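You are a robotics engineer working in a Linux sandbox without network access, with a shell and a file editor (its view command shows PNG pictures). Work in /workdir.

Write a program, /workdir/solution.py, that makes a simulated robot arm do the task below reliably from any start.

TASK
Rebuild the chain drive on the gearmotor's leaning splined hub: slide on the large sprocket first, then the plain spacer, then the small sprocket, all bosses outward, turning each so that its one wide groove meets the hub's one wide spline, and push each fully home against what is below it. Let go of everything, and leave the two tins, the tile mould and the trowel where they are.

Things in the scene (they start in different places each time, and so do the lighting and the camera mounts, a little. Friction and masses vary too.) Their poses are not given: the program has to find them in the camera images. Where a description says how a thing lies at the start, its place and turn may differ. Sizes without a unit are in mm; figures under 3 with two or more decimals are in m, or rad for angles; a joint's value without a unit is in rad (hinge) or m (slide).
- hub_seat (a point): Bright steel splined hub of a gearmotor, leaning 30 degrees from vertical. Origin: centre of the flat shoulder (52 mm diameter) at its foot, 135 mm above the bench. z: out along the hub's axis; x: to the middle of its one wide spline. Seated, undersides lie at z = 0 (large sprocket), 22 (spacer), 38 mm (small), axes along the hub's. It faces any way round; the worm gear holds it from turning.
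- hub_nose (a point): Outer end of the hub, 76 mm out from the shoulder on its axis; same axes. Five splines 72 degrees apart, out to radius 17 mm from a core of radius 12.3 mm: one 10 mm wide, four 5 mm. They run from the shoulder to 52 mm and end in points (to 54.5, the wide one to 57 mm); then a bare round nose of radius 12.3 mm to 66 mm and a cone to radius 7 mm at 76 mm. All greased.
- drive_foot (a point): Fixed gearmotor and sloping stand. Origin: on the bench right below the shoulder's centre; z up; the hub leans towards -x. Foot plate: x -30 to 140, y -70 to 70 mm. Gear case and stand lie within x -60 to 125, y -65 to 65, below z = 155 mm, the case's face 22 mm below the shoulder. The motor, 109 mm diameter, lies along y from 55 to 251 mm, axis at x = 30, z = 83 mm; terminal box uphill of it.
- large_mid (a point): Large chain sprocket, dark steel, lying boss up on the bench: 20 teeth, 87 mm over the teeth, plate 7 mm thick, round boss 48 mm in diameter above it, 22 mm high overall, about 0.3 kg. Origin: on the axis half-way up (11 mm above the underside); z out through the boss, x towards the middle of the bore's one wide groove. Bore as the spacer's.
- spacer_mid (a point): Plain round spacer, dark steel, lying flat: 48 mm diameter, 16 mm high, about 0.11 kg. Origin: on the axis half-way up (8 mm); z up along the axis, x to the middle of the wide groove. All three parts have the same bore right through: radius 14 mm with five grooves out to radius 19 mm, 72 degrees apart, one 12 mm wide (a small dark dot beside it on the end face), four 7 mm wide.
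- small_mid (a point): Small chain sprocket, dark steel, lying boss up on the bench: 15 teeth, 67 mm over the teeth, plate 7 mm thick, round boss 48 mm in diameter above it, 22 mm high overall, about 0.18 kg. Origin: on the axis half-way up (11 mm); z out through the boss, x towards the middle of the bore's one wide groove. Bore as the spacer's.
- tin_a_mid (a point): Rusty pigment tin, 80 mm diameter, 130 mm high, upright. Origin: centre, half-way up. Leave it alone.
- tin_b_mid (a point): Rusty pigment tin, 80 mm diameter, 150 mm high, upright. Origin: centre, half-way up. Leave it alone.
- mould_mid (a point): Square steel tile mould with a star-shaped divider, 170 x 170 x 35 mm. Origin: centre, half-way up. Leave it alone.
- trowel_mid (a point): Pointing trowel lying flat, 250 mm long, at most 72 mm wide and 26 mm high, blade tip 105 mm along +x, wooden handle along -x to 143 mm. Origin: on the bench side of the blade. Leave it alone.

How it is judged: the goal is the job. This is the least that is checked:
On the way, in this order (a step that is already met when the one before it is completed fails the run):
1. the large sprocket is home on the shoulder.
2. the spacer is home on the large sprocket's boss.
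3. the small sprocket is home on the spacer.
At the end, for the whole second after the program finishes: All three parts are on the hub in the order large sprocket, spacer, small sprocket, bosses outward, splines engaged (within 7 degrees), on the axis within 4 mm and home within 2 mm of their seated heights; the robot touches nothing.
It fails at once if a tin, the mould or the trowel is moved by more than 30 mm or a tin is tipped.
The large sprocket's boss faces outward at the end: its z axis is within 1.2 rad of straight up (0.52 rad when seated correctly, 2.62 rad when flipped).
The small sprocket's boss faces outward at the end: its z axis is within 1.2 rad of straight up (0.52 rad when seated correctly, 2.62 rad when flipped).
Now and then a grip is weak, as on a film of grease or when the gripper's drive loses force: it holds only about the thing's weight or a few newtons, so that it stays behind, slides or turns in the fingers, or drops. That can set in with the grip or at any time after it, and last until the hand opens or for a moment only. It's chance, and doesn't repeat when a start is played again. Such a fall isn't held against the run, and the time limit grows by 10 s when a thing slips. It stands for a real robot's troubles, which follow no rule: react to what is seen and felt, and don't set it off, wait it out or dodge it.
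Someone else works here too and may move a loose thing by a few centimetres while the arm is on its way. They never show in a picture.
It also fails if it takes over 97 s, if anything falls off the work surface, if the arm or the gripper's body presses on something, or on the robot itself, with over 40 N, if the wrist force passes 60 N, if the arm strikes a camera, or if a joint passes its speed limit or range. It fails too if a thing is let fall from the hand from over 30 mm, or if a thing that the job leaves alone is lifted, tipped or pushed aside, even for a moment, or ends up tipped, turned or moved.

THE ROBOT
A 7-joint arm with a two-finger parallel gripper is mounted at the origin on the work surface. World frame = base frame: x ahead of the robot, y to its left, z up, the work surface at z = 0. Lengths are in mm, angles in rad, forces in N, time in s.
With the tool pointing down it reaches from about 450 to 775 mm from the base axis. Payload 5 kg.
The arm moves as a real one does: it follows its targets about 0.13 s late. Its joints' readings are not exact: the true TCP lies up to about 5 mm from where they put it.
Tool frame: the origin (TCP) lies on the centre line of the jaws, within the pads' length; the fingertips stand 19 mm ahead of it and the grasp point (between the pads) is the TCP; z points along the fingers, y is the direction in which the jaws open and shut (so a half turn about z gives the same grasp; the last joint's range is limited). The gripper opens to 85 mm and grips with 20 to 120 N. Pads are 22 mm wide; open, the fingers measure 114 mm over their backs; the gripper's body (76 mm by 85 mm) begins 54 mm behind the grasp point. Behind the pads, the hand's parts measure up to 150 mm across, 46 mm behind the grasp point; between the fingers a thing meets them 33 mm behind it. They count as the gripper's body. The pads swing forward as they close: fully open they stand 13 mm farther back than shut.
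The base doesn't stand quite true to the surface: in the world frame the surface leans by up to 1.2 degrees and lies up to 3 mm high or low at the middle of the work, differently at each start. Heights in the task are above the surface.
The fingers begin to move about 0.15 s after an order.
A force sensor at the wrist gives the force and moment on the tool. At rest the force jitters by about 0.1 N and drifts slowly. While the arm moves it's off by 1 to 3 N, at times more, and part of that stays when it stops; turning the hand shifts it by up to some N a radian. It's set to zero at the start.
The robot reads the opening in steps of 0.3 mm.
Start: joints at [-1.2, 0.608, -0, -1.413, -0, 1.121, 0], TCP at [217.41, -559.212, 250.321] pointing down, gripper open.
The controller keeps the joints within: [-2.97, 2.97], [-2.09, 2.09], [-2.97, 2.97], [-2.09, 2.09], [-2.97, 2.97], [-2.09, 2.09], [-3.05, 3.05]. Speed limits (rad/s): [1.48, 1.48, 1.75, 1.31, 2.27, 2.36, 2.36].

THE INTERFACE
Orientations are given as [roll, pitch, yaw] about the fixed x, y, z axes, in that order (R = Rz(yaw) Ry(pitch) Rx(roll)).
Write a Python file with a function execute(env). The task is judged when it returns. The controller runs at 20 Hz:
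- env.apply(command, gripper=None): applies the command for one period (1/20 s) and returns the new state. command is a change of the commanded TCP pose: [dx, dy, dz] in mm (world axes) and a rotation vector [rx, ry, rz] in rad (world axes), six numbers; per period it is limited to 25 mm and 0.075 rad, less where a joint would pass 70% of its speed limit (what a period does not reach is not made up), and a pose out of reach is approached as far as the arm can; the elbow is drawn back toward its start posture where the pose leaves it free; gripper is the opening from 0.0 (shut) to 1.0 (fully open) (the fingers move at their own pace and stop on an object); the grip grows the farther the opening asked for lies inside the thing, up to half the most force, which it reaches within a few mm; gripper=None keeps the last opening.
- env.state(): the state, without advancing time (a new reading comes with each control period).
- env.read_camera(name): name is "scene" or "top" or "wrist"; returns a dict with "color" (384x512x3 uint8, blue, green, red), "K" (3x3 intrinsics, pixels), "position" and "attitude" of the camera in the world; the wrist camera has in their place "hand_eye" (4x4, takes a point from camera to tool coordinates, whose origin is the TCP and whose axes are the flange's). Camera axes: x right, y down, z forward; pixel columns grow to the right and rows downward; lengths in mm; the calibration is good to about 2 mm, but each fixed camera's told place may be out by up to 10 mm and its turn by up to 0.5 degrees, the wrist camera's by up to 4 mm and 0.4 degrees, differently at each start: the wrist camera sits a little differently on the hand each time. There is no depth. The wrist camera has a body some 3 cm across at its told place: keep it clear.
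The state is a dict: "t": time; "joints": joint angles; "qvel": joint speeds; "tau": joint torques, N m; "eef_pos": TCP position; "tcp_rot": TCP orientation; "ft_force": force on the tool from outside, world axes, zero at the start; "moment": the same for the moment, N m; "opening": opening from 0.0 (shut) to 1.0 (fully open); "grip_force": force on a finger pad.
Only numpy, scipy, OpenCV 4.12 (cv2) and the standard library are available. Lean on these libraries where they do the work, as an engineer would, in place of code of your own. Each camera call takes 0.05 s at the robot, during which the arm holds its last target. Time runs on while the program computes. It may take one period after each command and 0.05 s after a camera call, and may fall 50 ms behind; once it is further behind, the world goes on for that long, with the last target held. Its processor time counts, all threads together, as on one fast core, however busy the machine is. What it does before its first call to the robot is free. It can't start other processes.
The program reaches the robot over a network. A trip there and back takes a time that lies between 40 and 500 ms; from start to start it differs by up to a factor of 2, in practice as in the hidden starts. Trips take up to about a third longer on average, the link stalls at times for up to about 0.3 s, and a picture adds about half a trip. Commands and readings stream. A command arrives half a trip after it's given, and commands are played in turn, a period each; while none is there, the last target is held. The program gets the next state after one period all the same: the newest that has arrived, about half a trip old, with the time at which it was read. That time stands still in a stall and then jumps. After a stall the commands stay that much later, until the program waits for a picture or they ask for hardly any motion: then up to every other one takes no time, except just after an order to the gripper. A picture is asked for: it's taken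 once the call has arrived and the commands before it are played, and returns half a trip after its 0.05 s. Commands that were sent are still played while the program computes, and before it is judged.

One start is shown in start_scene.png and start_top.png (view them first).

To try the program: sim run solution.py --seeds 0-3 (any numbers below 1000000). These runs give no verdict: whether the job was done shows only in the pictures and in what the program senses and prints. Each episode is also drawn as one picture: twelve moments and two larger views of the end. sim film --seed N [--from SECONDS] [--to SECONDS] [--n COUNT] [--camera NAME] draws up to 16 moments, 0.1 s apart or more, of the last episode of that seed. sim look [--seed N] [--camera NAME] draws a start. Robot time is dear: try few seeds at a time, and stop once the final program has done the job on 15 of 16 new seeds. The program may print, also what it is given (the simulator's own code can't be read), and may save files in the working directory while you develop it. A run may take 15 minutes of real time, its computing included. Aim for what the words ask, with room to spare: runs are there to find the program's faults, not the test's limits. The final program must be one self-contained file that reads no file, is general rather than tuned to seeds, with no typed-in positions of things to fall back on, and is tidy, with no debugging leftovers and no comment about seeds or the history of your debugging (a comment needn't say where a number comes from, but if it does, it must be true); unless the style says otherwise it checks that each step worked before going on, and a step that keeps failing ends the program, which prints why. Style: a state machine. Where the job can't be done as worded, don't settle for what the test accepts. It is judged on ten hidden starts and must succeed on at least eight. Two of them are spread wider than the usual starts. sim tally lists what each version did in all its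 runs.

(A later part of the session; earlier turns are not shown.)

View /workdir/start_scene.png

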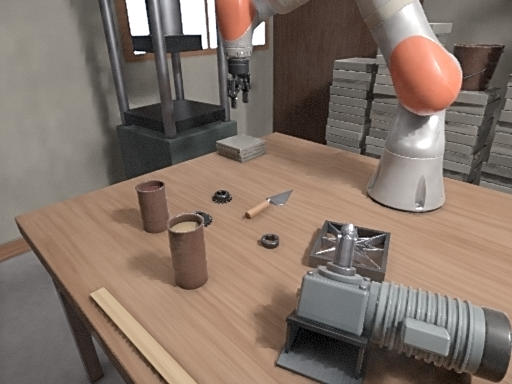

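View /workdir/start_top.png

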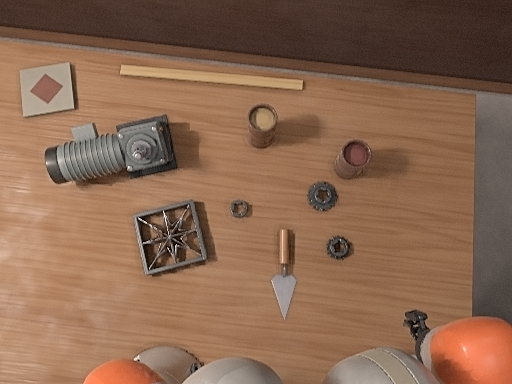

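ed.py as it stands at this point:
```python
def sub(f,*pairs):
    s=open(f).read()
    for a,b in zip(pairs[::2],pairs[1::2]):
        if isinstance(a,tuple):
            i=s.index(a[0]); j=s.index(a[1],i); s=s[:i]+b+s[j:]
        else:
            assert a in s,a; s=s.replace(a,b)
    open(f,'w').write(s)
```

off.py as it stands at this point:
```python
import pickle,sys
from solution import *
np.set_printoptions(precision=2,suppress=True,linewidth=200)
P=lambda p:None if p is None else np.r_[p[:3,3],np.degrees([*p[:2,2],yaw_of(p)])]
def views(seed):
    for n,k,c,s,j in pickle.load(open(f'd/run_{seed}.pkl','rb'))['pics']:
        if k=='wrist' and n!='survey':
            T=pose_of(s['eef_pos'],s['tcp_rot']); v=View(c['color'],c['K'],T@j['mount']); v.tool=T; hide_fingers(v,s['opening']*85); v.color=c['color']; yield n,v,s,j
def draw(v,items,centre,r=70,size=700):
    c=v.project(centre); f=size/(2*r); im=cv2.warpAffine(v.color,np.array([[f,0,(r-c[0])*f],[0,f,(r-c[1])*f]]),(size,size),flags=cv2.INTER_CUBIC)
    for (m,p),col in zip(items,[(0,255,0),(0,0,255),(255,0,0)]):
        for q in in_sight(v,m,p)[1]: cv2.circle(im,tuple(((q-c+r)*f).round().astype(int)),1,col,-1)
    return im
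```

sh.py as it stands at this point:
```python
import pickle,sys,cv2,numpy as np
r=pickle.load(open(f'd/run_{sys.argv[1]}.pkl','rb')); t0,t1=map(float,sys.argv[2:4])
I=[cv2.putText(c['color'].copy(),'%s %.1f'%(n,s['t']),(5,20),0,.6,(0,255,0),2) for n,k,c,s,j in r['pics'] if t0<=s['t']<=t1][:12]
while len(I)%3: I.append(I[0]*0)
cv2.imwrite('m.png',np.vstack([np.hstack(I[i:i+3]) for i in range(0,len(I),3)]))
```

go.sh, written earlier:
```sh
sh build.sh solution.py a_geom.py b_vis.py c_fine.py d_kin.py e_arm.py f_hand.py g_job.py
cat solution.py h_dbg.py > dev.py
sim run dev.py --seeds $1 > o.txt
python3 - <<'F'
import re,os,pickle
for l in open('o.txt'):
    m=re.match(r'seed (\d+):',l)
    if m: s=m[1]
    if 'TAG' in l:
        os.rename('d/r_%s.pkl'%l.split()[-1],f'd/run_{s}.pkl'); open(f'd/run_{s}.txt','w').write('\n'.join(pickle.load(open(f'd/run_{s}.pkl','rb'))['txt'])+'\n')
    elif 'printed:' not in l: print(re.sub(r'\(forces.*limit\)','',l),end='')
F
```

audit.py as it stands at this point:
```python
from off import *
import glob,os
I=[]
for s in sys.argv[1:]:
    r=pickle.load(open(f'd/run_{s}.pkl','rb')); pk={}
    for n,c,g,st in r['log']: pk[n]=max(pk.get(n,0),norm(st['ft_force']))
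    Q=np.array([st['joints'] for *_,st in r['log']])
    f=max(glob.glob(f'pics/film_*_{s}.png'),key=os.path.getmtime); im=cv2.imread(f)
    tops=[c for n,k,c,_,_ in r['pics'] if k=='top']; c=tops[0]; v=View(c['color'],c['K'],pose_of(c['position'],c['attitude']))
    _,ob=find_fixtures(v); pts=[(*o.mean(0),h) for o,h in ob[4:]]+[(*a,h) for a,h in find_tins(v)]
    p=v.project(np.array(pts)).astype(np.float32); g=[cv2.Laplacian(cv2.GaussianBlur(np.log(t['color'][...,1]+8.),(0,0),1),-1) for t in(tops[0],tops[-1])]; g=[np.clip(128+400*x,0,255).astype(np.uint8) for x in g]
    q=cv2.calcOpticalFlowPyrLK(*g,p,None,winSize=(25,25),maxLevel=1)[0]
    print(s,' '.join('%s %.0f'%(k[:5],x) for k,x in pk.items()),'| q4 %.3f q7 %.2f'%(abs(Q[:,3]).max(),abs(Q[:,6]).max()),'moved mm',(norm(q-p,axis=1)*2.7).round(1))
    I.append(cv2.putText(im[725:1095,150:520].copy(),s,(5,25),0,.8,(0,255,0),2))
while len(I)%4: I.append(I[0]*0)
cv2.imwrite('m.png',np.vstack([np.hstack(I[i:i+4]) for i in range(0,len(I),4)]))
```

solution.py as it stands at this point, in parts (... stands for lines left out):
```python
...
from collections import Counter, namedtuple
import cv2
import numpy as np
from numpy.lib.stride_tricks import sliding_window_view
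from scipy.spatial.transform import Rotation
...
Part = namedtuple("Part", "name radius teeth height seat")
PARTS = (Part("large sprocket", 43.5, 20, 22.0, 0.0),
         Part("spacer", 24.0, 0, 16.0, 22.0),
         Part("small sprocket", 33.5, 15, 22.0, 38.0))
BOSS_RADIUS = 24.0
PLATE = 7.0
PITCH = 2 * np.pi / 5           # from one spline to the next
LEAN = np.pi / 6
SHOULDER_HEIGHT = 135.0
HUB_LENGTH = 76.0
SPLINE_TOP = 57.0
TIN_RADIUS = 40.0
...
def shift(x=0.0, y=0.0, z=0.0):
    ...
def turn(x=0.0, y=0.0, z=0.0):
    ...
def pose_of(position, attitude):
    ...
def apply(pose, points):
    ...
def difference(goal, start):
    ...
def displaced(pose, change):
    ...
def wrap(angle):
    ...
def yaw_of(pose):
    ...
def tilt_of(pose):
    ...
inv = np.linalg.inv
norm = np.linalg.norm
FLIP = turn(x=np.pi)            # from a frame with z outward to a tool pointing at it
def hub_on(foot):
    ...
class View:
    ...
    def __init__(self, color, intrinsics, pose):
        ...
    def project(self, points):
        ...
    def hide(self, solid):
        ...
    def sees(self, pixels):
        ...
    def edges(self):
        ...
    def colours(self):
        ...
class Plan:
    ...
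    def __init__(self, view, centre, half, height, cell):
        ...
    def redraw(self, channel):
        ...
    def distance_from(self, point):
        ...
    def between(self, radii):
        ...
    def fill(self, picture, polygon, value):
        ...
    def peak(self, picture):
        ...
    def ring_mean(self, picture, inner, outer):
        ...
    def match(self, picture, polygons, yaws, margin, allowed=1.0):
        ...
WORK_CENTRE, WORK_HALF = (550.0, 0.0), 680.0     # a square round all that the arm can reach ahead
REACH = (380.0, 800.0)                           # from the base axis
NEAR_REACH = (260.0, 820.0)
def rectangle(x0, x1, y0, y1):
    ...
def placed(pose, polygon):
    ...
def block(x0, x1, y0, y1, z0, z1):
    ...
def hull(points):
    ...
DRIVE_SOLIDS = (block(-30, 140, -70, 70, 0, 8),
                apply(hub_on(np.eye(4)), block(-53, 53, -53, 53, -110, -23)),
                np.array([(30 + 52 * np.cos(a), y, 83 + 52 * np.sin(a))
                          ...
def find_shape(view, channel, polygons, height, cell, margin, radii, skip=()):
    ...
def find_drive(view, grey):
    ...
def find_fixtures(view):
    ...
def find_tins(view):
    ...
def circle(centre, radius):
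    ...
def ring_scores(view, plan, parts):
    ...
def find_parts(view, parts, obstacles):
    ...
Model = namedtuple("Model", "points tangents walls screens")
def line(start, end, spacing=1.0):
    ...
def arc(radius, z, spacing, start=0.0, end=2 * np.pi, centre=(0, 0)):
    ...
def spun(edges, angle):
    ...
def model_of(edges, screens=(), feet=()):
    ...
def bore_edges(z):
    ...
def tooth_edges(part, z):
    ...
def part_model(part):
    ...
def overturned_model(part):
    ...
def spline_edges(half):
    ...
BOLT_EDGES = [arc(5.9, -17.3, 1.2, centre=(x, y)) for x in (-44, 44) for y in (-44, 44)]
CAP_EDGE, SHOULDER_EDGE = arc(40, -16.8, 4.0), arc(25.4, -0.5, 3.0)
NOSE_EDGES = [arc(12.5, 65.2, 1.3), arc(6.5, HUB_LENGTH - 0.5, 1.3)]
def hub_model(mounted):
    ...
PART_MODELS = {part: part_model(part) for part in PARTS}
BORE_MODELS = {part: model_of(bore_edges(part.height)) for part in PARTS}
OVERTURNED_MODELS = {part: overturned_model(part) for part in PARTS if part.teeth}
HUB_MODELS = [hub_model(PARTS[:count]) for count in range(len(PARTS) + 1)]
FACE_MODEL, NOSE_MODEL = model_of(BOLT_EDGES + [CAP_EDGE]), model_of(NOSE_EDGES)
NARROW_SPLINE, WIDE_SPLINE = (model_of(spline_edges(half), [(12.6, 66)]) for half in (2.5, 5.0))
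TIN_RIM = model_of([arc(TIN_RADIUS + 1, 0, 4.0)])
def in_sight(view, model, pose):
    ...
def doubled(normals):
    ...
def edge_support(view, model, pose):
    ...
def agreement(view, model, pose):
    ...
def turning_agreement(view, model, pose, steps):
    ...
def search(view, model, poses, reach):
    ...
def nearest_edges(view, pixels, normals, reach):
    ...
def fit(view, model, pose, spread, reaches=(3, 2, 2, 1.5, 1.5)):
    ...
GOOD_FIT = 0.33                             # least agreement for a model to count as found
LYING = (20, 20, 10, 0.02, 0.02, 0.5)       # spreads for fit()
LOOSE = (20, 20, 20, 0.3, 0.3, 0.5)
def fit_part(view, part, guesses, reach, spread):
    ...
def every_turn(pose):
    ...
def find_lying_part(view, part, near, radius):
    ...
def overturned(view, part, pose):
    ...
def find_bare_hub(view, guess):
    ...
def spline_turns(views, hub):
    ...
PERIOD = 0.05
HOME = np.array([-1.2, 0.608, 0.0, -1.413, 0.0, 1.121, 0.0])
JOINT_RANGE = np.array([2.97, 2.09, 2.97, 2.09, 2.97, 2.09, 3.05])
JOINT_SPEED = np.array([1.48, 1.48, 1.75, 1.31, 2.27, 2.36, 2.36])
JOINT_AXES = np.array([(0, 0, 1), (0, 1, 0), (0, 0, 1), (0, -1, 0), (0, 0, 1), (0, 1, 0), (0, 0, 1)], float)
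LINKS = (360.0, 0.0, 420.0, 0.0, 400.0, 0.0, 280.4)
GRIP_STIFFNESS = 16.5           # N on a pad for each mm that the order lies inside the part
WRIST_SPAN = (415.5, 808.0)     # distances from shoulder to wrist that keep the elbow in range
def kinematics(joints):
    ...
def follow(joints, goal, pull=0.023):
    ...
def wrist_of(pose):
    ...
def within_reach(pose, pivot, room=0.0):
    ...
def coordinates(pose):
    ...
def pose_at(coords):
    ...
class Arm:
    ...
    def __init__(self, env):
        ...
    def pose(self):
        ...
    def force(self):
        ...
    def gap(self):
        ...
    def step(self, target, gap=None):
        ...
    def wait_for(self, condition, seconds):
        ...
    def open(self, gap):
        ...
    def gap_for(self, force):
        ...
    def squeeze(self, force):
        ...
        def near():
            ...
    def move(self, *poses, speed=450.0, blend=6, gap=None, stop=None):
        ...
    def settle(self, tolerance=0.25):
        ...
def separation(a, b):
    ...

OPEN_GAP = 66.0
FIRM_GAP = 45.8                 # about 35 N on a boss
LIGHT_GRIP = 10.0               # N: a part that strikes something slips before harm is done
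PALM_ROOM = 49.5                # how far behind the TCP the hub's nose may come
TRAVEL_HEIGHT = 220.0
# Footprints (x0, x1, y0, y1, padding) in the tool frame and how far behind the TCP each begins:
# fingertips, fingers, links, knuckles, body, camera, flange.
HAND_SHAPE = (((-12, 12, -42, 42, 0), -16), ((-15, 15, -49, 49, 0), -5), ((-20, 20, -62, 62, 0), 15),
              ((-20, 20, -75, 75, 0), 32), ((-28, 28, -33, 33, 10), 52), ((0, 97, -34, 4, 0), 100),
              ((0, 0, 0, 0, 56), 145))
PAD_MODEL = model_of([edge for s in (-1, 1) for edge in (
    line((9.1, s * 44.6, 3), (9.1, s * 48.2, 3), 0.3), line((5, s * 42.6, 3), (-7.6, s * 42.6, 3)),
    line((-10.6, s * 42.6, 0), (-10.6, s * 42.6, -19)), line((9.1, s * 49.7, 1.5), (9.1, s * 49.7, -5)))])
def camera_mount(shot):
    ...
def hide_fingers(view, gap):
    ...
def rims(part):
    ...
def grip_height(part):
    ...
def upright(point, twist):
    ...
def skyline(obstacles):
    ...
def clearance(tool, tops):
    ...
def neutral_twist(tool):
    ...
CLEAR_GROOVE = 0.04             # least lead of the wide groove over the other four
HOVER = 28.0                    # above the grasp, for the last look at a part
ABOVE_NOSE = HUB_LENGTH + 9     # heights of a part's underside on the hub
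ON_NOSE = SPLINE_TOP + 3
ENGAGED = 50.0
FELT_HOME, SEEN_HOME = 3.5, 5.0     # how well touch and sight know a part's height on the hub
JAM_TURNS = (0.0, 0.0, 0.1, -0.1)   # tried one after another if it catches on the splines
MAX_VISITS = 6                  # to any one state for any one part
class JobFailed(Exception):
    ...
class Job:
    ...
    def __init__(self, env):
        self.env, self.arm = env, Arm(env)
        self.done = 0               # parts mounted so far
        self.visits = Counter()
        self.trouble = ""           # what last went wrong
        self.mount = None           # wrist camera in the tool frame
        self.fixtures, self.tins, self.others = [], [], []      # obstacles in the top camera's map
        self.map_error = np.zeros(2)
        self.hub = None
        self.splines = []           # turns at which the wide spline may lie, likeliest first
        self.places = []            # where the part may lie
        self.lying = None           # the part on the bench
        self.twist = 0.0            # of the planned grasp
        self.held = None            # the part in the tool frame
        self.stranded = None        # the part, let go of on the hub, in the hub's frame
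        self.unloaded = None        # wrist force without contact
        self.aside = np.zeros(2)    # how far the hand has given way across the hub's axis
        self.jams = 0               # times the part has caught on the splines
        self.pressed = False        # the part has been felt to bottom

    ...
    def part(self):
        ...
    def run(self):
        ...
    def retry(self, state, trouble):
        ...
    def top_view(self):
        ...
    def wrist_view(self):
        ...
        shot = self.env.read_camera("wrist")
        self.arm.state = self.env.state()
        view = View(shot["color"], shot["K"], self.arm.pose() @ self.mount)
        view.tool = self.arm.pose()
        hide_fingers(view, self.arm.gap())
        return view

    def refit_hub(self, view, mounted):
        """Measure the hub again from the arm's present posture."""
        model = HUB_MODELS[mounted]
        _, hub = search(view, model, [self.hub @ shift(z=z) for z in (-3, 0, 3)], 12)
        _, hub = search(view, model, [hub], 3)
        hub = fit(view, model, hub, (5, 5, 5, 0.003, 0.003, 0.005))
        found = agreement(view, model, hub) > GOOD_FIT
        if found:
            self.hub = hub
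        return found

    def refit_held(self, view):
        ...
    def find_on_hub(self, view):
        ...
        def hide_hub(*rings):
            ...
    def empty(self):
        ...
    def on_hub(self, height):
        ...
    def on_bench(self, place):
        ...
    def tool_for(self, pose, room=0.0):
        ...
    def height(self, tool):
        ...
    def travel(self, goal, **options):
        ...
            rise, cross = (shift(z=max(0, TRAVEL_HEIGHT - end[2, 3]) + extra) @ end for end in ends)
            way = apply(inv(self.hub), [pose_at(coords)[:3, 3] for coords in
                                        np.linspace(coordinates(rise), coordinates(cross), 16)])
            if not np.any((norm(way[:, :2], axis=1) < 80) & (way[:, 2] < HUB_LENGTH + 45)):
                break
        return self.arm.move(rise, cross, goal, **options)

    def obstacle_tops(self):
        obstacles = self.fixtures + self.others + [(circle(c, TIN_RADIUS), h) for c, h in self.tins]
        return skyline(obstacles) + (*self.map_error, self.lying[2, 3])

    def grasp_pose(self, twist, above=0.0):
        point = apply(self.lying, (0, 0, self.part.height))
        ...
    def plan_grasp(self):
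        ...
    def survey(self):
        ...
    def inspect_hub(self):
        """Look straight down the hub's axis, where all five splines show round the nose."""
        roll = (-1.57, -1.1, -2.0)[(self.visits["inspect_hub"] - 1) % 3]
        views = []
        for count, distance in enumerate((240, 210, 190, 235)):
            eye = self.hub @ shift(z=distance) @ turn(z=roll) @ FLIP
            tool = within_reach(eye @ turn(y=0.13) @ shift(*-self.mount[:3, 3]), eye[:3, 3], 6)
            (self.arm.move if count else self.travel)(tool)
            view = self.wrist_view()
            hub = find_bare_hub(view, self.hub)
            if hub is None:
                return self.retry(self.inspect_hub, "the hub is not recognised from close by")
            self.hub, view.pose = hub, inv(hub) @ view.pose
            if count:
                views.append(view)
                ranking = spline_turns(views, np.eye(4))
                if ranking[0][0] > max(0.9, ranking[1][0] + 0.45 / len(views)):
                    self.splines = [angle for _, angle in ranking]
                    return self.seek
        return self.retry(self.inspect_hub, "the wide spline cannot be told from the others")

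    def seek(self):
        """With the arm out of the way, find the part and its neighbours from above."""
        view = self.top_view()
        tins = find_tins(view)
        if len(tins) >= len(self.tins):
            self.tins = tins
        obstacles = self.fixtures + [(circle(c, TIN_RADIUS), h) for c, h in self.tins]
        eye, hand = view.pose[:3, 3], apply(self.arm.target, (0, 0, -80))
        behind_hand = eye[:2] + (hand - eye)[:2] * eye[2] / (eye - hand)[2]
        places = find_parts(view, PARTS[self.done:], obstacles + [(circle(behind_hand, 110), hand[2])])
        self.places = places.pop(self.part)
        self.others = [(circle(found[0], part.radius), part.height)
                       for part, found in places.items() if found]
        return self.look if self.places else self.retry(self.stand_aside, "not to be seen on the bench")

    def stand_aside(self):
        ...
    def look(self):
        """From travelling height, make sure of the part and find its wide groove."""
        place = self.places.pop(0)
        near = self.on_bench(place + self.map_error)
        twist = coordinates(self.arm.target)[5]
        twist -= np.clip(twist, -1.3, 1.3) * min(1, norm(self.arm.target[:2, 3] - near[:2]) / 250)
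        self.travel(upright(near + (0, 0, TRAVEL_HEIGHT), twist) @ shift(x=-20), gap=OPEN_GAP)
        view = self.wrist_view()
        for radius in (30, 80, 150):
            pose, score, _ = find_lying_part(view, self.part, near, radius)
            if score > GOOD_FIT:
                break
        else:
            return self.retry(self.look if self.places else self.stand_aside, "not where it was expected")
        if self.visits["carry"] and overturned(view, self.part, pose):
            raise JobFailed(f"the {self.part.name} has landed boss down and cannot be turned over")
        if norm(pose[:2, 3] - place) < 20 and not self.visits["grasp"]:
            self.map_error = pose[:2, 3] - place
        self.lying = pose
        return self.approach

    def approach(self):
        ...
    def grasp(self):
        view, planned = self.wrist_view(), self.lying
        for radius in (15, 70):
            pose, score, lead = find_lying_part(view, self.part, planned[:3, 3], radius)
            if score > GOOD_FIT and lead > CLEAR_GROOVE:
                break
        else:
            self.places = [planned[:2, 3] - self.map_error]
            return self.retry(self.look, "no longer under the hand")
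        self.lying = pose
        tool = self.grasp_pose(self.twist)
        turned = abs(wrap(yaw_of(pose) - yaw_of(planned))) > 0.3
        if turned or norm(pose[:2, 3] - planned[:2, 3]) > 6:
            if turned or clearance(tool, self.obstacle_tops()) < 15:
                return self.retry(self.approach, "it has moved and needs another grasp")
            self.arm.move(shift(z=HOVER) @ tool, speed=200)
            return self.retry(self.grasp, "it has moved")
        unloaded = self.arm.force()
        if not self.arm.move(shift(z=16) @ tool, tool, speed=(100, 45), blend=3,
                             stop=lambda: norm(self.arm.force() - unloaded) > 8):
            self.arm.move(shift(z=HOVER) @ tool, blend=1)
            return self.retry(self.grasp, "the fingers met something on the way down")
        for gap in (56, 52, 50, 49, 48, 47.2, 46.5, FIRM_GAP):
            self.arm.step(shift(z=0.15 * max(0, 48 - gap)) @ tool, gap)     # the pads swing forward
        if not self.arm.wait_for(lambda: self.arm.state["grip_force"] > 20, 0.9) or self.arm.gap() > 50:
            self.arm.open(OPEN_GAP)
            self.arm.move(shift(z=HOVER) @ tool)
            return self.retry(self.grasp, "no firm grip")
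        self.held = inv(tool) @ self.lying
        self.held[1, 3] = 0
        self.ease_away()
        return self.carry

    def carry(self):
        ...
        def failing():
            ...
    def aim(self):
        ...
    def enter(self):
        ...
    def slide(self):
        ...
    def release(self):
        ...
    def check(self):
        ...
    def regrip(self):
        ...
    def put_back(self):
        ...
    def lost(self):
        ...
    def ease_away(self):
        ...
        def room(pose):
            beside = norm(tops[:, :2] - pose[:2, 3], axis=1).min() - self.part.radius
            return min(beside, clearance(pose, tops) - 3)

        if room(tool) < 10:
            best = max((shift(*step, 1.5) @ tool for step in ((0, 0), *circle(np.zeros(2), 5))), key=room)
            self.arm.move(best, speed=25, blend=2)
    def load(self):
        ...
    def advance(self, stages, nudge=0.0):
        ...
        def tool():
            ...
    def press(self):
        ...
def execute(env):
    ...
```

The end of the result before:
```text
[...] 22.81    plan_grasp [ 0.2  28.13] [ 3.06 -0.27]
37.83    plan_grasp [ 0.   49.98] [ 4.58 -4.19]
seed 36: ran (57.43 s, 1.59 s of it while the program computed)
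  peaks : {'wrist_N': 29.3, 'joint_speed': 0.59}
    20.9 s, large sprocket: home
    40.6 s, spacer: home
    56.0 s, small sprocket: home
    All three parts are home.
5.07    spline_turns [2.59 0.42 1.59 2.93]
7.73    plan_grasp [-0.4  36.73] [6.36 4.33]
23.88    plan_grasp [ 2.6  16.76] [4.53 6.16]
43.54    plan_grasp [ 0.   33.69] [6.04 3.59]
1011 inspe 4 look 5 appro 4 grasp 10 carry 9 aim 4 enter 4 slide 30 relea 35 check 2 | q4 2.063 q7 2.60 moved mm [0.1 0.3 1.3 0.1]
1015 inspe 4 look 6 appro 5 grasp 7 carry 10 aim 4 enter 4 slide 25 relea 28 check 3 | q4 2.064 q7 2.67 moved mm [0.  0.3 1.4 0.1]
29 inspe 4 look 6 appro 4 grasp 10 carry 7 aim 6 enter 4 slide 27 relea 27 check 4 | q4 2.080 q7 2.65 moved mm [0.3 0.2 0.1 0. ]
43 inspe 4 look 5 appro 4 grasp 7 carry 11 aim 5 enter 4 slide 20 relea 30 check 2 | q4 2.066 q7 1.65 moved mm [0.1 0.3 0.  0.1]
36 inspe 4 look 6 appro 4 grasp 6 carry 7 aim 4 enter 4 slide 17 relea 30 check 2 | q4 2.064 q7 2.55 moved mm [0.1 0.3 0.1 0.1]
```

```bash
cd /workdir; python3 - <<'E'
from ed import sub
sub('g_job.py',
("        if norm(pose[:2, 3] - place) < 20","        self.lying = pose"),'''        if not self.visits["grasp"]:
            self.register_map(view, pose[:2, 3] - place)
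''',
"    def refit_hub(",'''    def register_map(self, view, offset):
        """Update how far the top camera's map is out, given the offset at which the part was found.
        The part may have been moved, so the earlier value and the other parts in sight vote too."""
        votes = [self.map_error, offset]
        for part, place in self.others.items():
            near = self.on_bench(place + self.map_error)
            if view.sees(view.project(near)):
                pose, score, _ = find_lying_part(view, part, near, 30)
                if score > GOOD_FIT:
                    votes.append(pose[:2, 3] - place)
        if len(votes) > 2 or norm(offset - self.map_error) < 13:
            self.map_error = np.median(votes, axis=0)

    def refit_hub(''',
("        self.others = [(circle","        return self.look if"),"        self.others = {part: found[0] for part, found in places.items() if found}\n",
"        obstacles = self.fixtures + self.others + [(circle(c, TIN_RADIUS), h) for c, h in self.tins]\n        return skyline(obstacles)",
"        parts = [(circle(place, part.radius), part.height) for part, place in self.others.items()]\n        return skyline(self.bystanders() + parts)",
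"    def obstacle_tops(","    def bystanders(self):\n        return self.fixtures + [(circle(centre, TIN_RADIUS), height) for centre, height in self.tins]\n\n    def obstacle_tops(",
"        obstacles = self.fixtures + [(circle(c, TIN_RADIUS), h) for c, h in self.tins]\n","",
"        places = find_parts(view, PARTS[self.done:], obstacles + [(circle(behind_hand, 110), hand[2])])","        obstacles = self.bystanders() + [(circle(behind_hand, 110), hand[2])]\n        places = find_parts(view, PARTS[self.done:], obstacles)",
"self.others = [], [], [] ","self.others = [], [], {} ",
"            self.hub, view.pose = hub,","            self.map_error = self.map_error + hub[:2, 3] - self.hub[:2, 3]\n            self.hub, view.pose = hub,")
E
python3 - <<'E'
from off import *
for s in (1011,1015):
    tops=[c for n,k,c,_,_ in pickle.load(open(f'd/run_{s}.pkl','rb'))['pics'] if k=='top']; out=[]
    for c in tops:
        v=View(c['color'],c['K'],pose_of(c['position'],c['attitude'])); a,h=find_tins(v)[0]
        if not out: u,w=v.project(np.r_[a,h]).astype(int)
        m=cv2.moments(np.clip(v.colours()[1][w-25:w+25,u-25:u+25]-.08,0,.05)); out.append(np.array([m['m10'],m['m01']])/m['m00']*2.7)
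    print(s,(np.array(out)-out[0]).ravel())
E
sh go.sh 1015 | grep -vE "drawn"; grep plan_g d/run_1015.txt; awk 'length>110' solution.py; md5sum solution.py;  sim run solution.py --seeds 2000-2007 | sed 's/(forces.*limit)//' | grep -vE "printed:|drawn|: home"
```

```text
1011 [ 0.    0.   -0.01  0.35  0.07 -0.47  0.12 -0.45]
1015 [ 0.    0.    0.42  0.05  0.69 -0.02  0.83 -0.19]
seed 1015: ran (58.3 s, 1.84 s of it while the program computed)
  peaks : {'wrist_N': 25.83, 'joint_speed': 0.6}; upsets: ['large was moved 29 mm at 7.5 s']
    22.2 s, large sprocket: home
    38.3 s, spacer: home
    56.9 s, small sprocket: home
    All three parts are home.
1 run
8.15    plan_grasp [-0.7  53.77] [  2.25 -11.33]
25.17    plan_grasp [-0.1  27.28] [ 8.56 -7.69]
40.88    plan_grasp [ 2.2  24.52] [10.65 -8.26]
4f560276c140a52537bb337163a23d5a  solution.py
seed 2000: ran (58.41 s, 1.62 s of it while the program computed)
  peaks : {'wrist_N': 22.78, 'joint_speed': 0.59}; upsets: ['large was moved 18 mm at 1.7 s']
    All three parts are home.
seed 2001: ran (57.53 s, 1.71 s of it while the program computed)
  peaks : {'wrist_N': 30.17, 'joint_speed': 0.58}
    All three parts are home.
seed 2002: ran (66.82 s, 1.86 s of it while the program computed)
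  peaks : {'wrist_N': 26.3, 'joint_speed': 0.61}
    50.3 s, small sprocket: slipped out of the fingers
    All three parts are home.
seed 2003: ran (53.03 s, 1.63 s of it while the program computed)
  peaks : {'wrist_N': 26.17, 'joint_speed': 0.59}
    All three parts are home.
seed 2004: ran (25.68 s, 1.33 s of it while the program computed)
  peaks : {'wrist_N': 22.59, 'joint_speed': 0.59}; upsets: ['large was moved 35 mm at 2.2 s']
    Stopped: there is no room for the hand round the spacer
seed 2005: ran (52.61 s, 1.69 s of it while the program computed)
  peaks : {'wrist_N': 24.55, 'joint_speed': 0.58}; upsets: ['large was moved 27 mm at 8.0 s']
    9.4 s, large sprocket: it has moved
    All three parts are home.
seed 2006: ran (63.28 s, 1.64 s of it while the program computed)
  peaks : {'wrist_N': 24.61, 'joint_speed': 0.59}; upsets: ['large was moved 24 mm at 2.1 s']
    30.6 s, spacer: slipped out of the fingers
    All three parts are home.
seed 2007: ran (59.82 s, 1.49 s of it while the program computed)
  peaks : {'wrist_N': 23.32, 'joint_speed': 0.6}; upsets: ['large was moved 34 mm at 1.7 s']
    All three parts are home.
8 run
```

```bash
cd /workdir; sh go.sh 2004 | grep -v drawn; grep -E "plan_g" d/run_2004.txt; tail -6 d/run_2004.txt; python3 sh.py 2004 21 30; python3 - <<'E'
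from off import *
for c in [c for n,k,c,_,_ in pickle.load(open('d/run_2004.pkl','rb'))['pics'] if k=='top']:
    v=View(c['color'],c['K'],pose_of(c['position'],c['attitude'])); print(find_tins(v),find_parts(v,PARTS[1:],[])[PARTS[1]])
E
```

View /workdir/m.png

```text
seed 2004: ran (25.68 s, 1.35 s of it while the program computed)
  peaks : {'wrist_N': 21.66, 'joint_speed': 0.59}; upsets: ['large was moved 35 mm at 2.2 s']
    21.9 s, large sprocket: home
    Stopped: there is no room for the hand round the spacer
1 run
8.31    plan_grasp [-0.2  23.71] [ 3.16 -5.54]
24.33    plan_grasp [ 2.1  -1.95] [ 1.73 -2.89]
21.92 == seek 1
22.26 == look 1
24.27    fit_part [ 331.73 -264.36    6.04    0.4     0.41  131.64] sc 0.53 lead 0.15
24.33    fit_part [ 391.57 -392.89    5.91    0.57    0.11  171.33] sc 0.54 lead 0.28
24.33 == approach 1
24.33    plan_grasp [ 2.1  -1.95] [ 1.73 -2.89]
[(array([ 626., -383.]), 130), (array([ 718.58, -187.76]), 150)] [array([ 330., -265.]), array([ 250. , -642.5]), array([  57.5, -475. ])]
[(array([ 623.46, -380.16]), 130), (array([ 716.16, -185.39]), 150)] [array([ 330., -265.]), array([  47.5, -630. ]), array([640. ,  37.5])]
[(array([ 623.3 , -379.77]), 130), (array([ 718.58, -187.76]), 150)] [array([ 330., -265.]), array([  50., -630.]), array([ 390. , -392.5])]
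```

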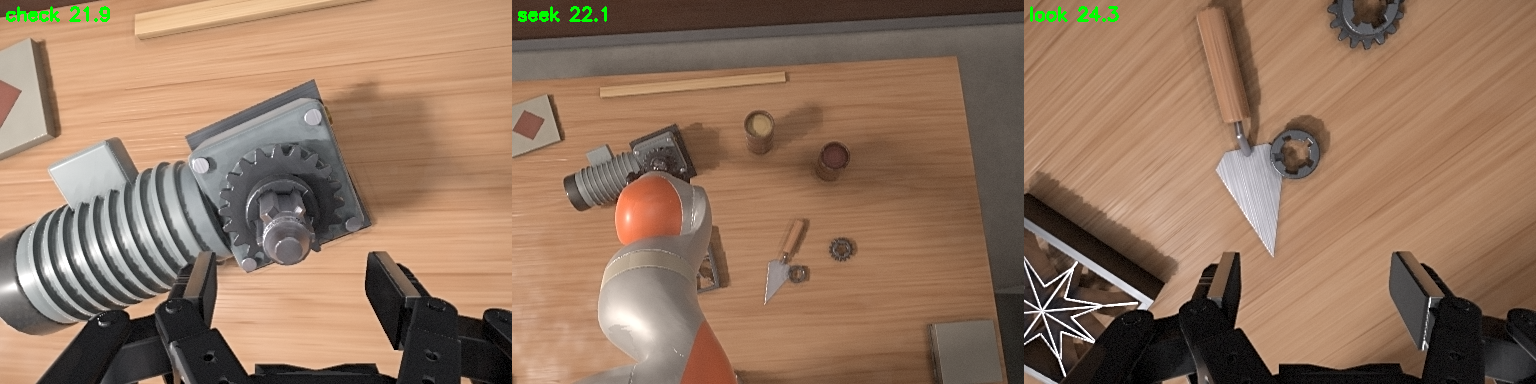

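```bash
cd /workdir; python3 - <<'E'
from ed import sub
sub('f_hand.py',("# fingertips, fingers","PAD_MODEL"),'''# two fingertips, two fingers, links, knuckles, body, camera, flange.
HAND_SHAPE = (((-12, 12, -42, -24, 0), -16), ((-12, 12, 24, 42, 0), -16),
              ((-15, 15, -49, -24, 0), -5), ((-15, 15, 24, 49, 0), -5),
              ((-20, 20, -62, 62, 0), 15), ((-20, 20, -75, 75, 0), 32), ((-28, 28, -33, 33, 10), 52),
              ((0, 97, -34, 4, 0), 100), ((0, 0, 0, 0, 56), 145))
''')
sub('g_job.py',"self.arm.move(best, speed=25, blend=2)","self.arm.move(shift(z=0.7) @ tool, best, speed=(7, 25), blend=2)")
E
sh go.sh 2004 | grep -v drawn; grep -E "plan_g" d/run_2004.txt; python3 audit.py 2004; md5sum solution.py;  sim run solution.py --seeds 3000-3007 | sed 's/(forces.*limit)//' | grep -vE "printed:|drawn|: home"
```

```text
seed 2004: ran (63.62 s, 1.77 s of it while the program computed)
  peaks : {'wrist_N': 23.03, 'joint_speed': 0.59}; upsets: ['large was moved 35 mm at 2.2 s']
    21.9 s, large sprocket: home
    40.4 s, spacer: home
    46.6 s, small sprocket: slipped out of the fingers
    62.2 s, small sprocket: home
    All three parts are home.
1 run
8.31    plan_grasp [-0.2  23.67] [ 3.04 -5.37]
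24.42    plan_grasp [1.9  6.52] [ 1.98 -3.24]
42.92    plan_grasp [ 0.7  62.04] [ 1.89 -3.21]
47.84    plan_grasp [ 0.8  63.17] [ 1.89 -3.21]
2004 inspe 5 look 6 appro 4 grasp 11 carry 8 aim 5 enter 5 slide 21 relea 23 check 2 lost 1 | q4 2.065 q7 2.18 moved mm [0.4 0.1 0.8 0. ]
4c00835fe98f2fe43c286e9b11239852  solution.py
seed 3000: ran (56.1 s, 1.75 s of it while the program computed)
  peaks : {'wrist_N': 27.38, 'joint_speed': 0.59}; upsets: ['large was moved 17 mm at 8.0 s']
    All three parts are home.
seed 3001: ran (56.82 s, 1.63 s of it while the program computed)
  peaks : {'wrist_N': 31.26, 'joint_speed': 0.61}
    All three parts are home.
seed 3002: ran (52.29 s, 1.71 s of it while the program computed)
  peaks : {'wrist_N': 20.81, 'joint_speed': 0.6}
    All three parts are home.
seed 3003: ran (71.63 s, 1.68 s of it while the program computed)
  peaks : {'wrist_N': 28.44, 'joint_speed': 0.6}
    55.0 s, small sprocket: slipped out of the fingers
    All three parts are home.
seed 3004: ran (57.03 s, 1.7 s of it while the program computed)
  peaks : {'wrist_N': 23.04, 'joint_speed': 0.6}
    All three parts are home.
seed 3005: ran (56.04 s, 1.54 s of it while the program computed)
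  peaks : {'wrist_N': 27.89, 'joint_speed': 0.6}; upsets: ['large was moved 35 mm at 8.1 s']
    All three parts are home.
seed 3006: ran (55.03 s, 1.63 s of it while the program computed)
  peaks : {'wrist_N': 22.74, 'joint_speed': 0.59}; upsets: ['large was moved 27 mm at 6.7 s']
    All three parts are home.
seed 3007: ran (57.54 s, 1.63 s of it while the program computed)
  peaks : {'wrist_N': 27.26, 'joint_speed': 0.59}; upsets: ['large was moved 22 mm at 8.9 s']
    10.4 s, large sprocket: it has moved
    All three parts are home.
8 run
```

```bash
cd /workdir; sim run solution.py --seeds 3008-3015 | sed 's/(forces.*limit)//' | grep -vE "printed:|drawn|: home"; python3 - <<'E'
import cv2,glob,numpy as np
I=[]
for s in range(3000,3016):
    im=cv2.imread(glob.glob(f'pics/film_*_{s}.png')[0])
    t=np.hstack([cv2.resize(im[745:1075,170:500],(250,250)),np.vstack([im[85:210,50:300],im[535:660,950:1200]])])
    I.append(cv2.putText(t,str(s),(5,22),0,.7,(0,255,0),2))
cv2.imwrite('m.png',np.vstack([np.hstack(I[i:i+4]) for i in range(0,16,4)]))
E
md5sum solution.py; sim tally | tail -30; grep -nE "import |open\(|seed|pickle" solution.py; wc -l solution.py; sed -n 1,12p solution.py
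```

View /workdir/m.png

```text
seed 3008: ran (58.38 s, 1.68 s of it while the program computed)
  peaks : {'wrist_N': 26.47, 'joint_speed': 0.59}; upsets: ['large was moved 26 mm at 7.7 s']
    All three parts are home.
seed 3009: ran (59.09 s, 1.52 s of it while the program computed)
  peaks : {'wrist_N': 30.29, 'joint_speed': 0.6}; upsets: ['large was moved 21 mm at 7.2 s']
    All three parts are home.
seed 3010: ran (55.35 s, 1.7 s of it while the program computed)
  peaks : {'wrist_N': 26.72, 'joint_speed': 0.6}; upsets: ['large was moved 18 mm at 2.3 s']
    All three parts are home.
seed 3011: ran (62.46 s, 1.68 s of it while the program computed)
  peaks : {'wrist_N': 24.16, 'joint_speed': 0.59}; upsets: ['large was moved 27 mm at 2.3 s']
    30.2 s, spacer: it has moved and needs another grasp
    All three parts are home.
seed 3012: ran (58.23 s, 1.82 s of it while the program computed)
  peaks : {'wrist_N': 24.28, 'joint_speed': 0.59}
    11.0 s, large sprocket: slipped out of the fingers
    All three parts are home.
seed 3013: ran (63.23 s, 1.89 s of it while the program computed)
  peaks : {'wrist_N': 33.27, 'joint_speed': 0.59}
    All three parts are home.
seed 3014: ran (53.25 s, 1.68 s of it while the program computed)
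  peaks : {'wrist_N': 27.12, 'joint_speed': 0.59}; upsets: ['large was moved 22 mm at 1.6 s']
    All three parts are home.
seed 3015: ran (54.48 s, 1.72 s of it while the program computed)
  peaks : {'wrist_N': 22.31, 'joint_speed': 0.6}; upsets: ['large was moved 17 mm at 1.7 s']
    All three parts are home.
8 run
4c00835fe98f2fe43c286e9b11239852  solution.py
versions 1-9: 41 runs
version 10, dev.py: 4 runs, on seeds 13-16; peak wrist force 26 N, highest fall 198 mm, largest shift of a thing to be left alone 0 mm
version 11, dev.py: 2 runs, on seeds 17-18; peak wrist force 60 N, highest fall 104 mm, largest shift of a thing to be left alone 0 mm
version 12, dev.py: 2 runs, on seeds 18-19; peak wrist force 27 N, highest fall 110 mm, largest shift of a thing to be left alone 0 mm
version 13, dev.py: 1 runs, on seeds 19; peak wrist force 61 N, highest fall 1 mm, largest shift of a thing to be left alone 0 mm
version 14, dev.py: 3 runs, on seeds 19,1011,1015; peak wrist force 28 N, highest fall 1 mm, largest shift of a thing to be left alone 0 mm
version 15, solution.py: 16 runs, on seeds 1000-1015; peak wrist force 28 N, highest fall 2 mm, largest shift of a thing to be left alone 2 mm
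version 16, p0.py: 30 runs, on seeds 20-49; peak wrist force 0 N, highest fall 0 mm, largest shift of a thing to be left alone 0 mm
version 17, dev.py: 5 runs, on seeds 29,36,43,1011,1015; peak wrist force 33 N, highest fall 0 mm, largest shift of a thing to be left alone 0 mm
version 18, dev.py: 2 runs, on seeds 1015,2004; peak wrist force 26 N, highest fall 0 mm, largest shift of a thing to be left alone 0 mm
version 19, solution.py: 8 runs, on seeds 2000-2007; peak wrist force 30 N, highest fall 1 mm, largest shift of a thing to be left alone 0 mm
version 20, dev.py: 1 runs, on seeds 2004; peak wrist force 23 N, highest fall 0 mm, largest shift of a thing to be left alone 0 mm
version 21, solution.py as it stands: 16 runs, on seeds 3000-3015; peak wrist force 33 N, highest fall 18 mm, largest shift of a thing to be left alone 0 mm
7:from collections import Counter, namedtuple
9:import cv2
10:import numpy as np
11:from numpy.lib.stride_tricks import sliding_window_view
12:from scipy.spatial.transform import Rotation
713:    def open(self, gap):
1167:            self.arm.open(OPEN_GAP)
1259:        self.arm.open(OPEN_GAP)
1319:        self.arm.open(OPEN_GAP)
1393 solution.py
"""Rebuild a chain drive: large sprocket, spacer and small sprocket onto a leaning splined hub.

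The top camera gives a rough map of the bench.  Edge models fitted to wrist pictures give the
exact poses.  Just before each insertion one wrist picture shows both the held part and the hub,
so the errors of the arm and of the camera mount largely cancel.  Lengths in mm, angles in rad.
"""
from collections import Counter, namedtuple

import cv2
import numpy as np
from numpy.lib.stride_tricks import sliding_window_view
from scipy.spatial.transform import Rotation
```

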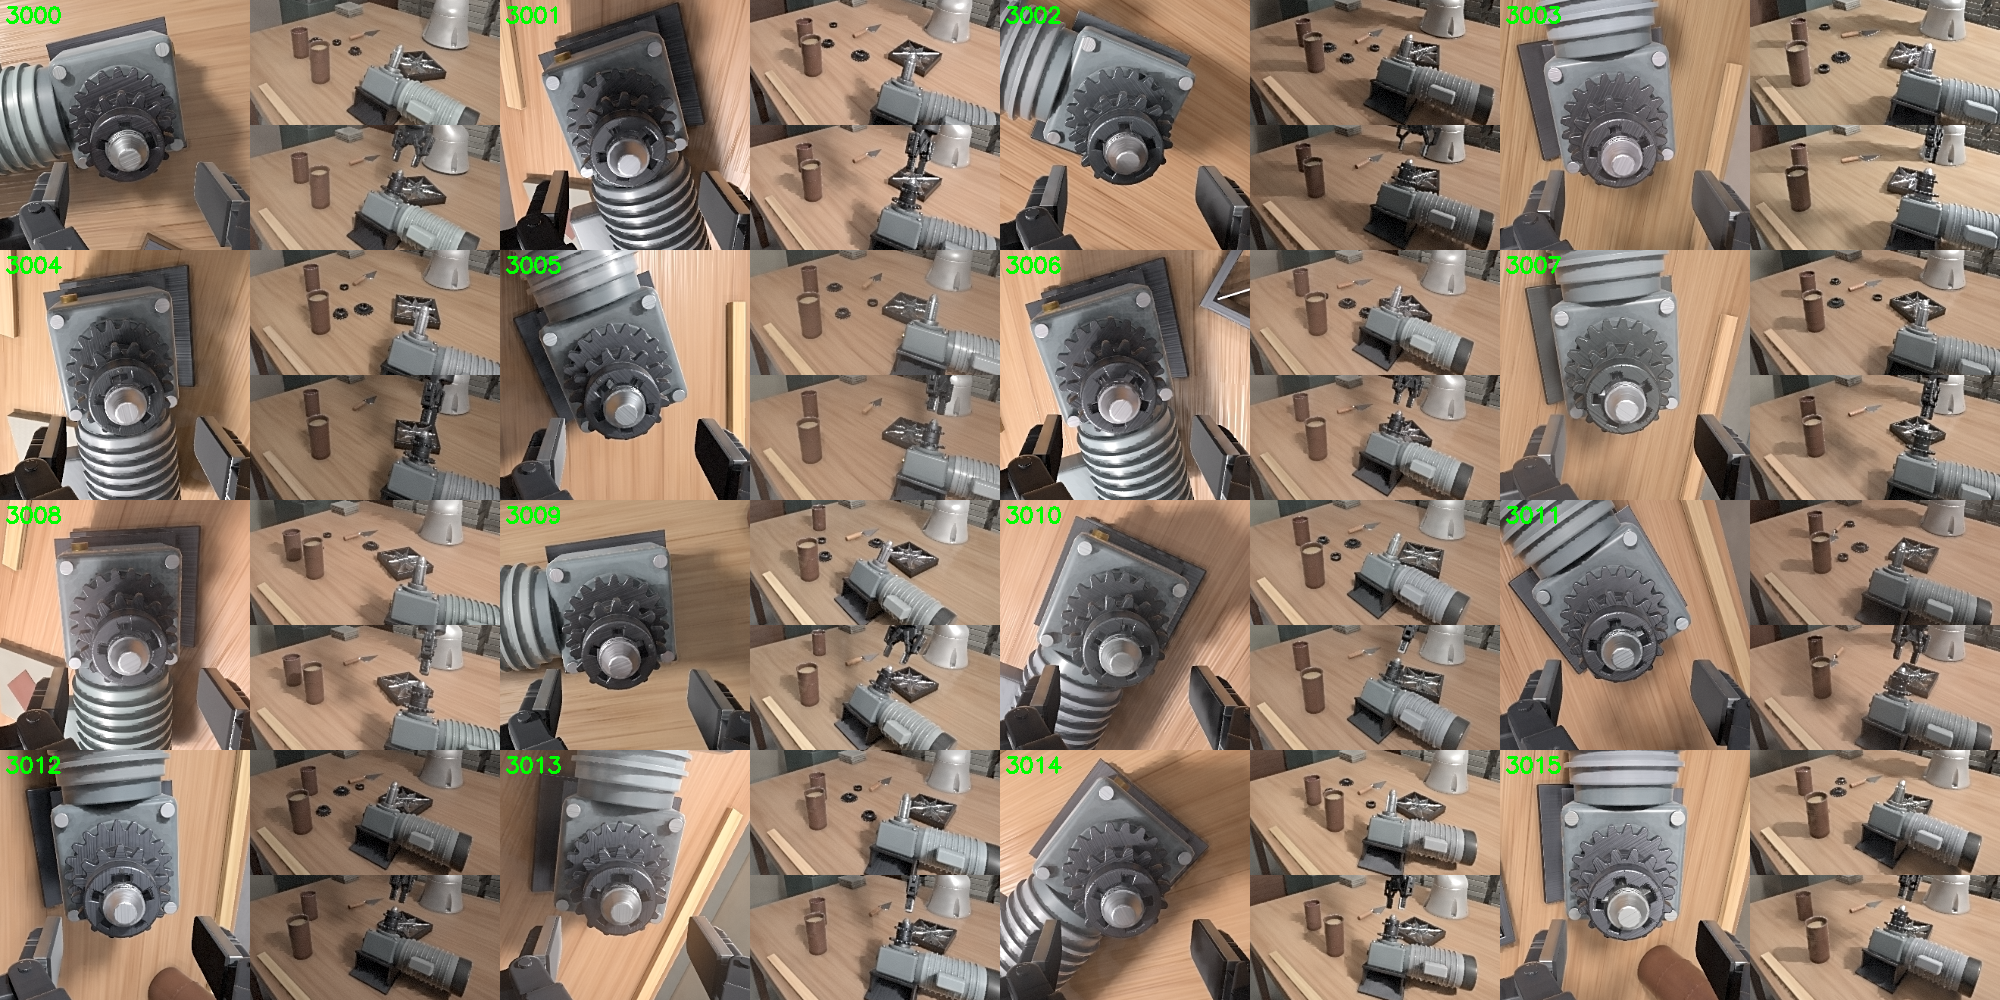

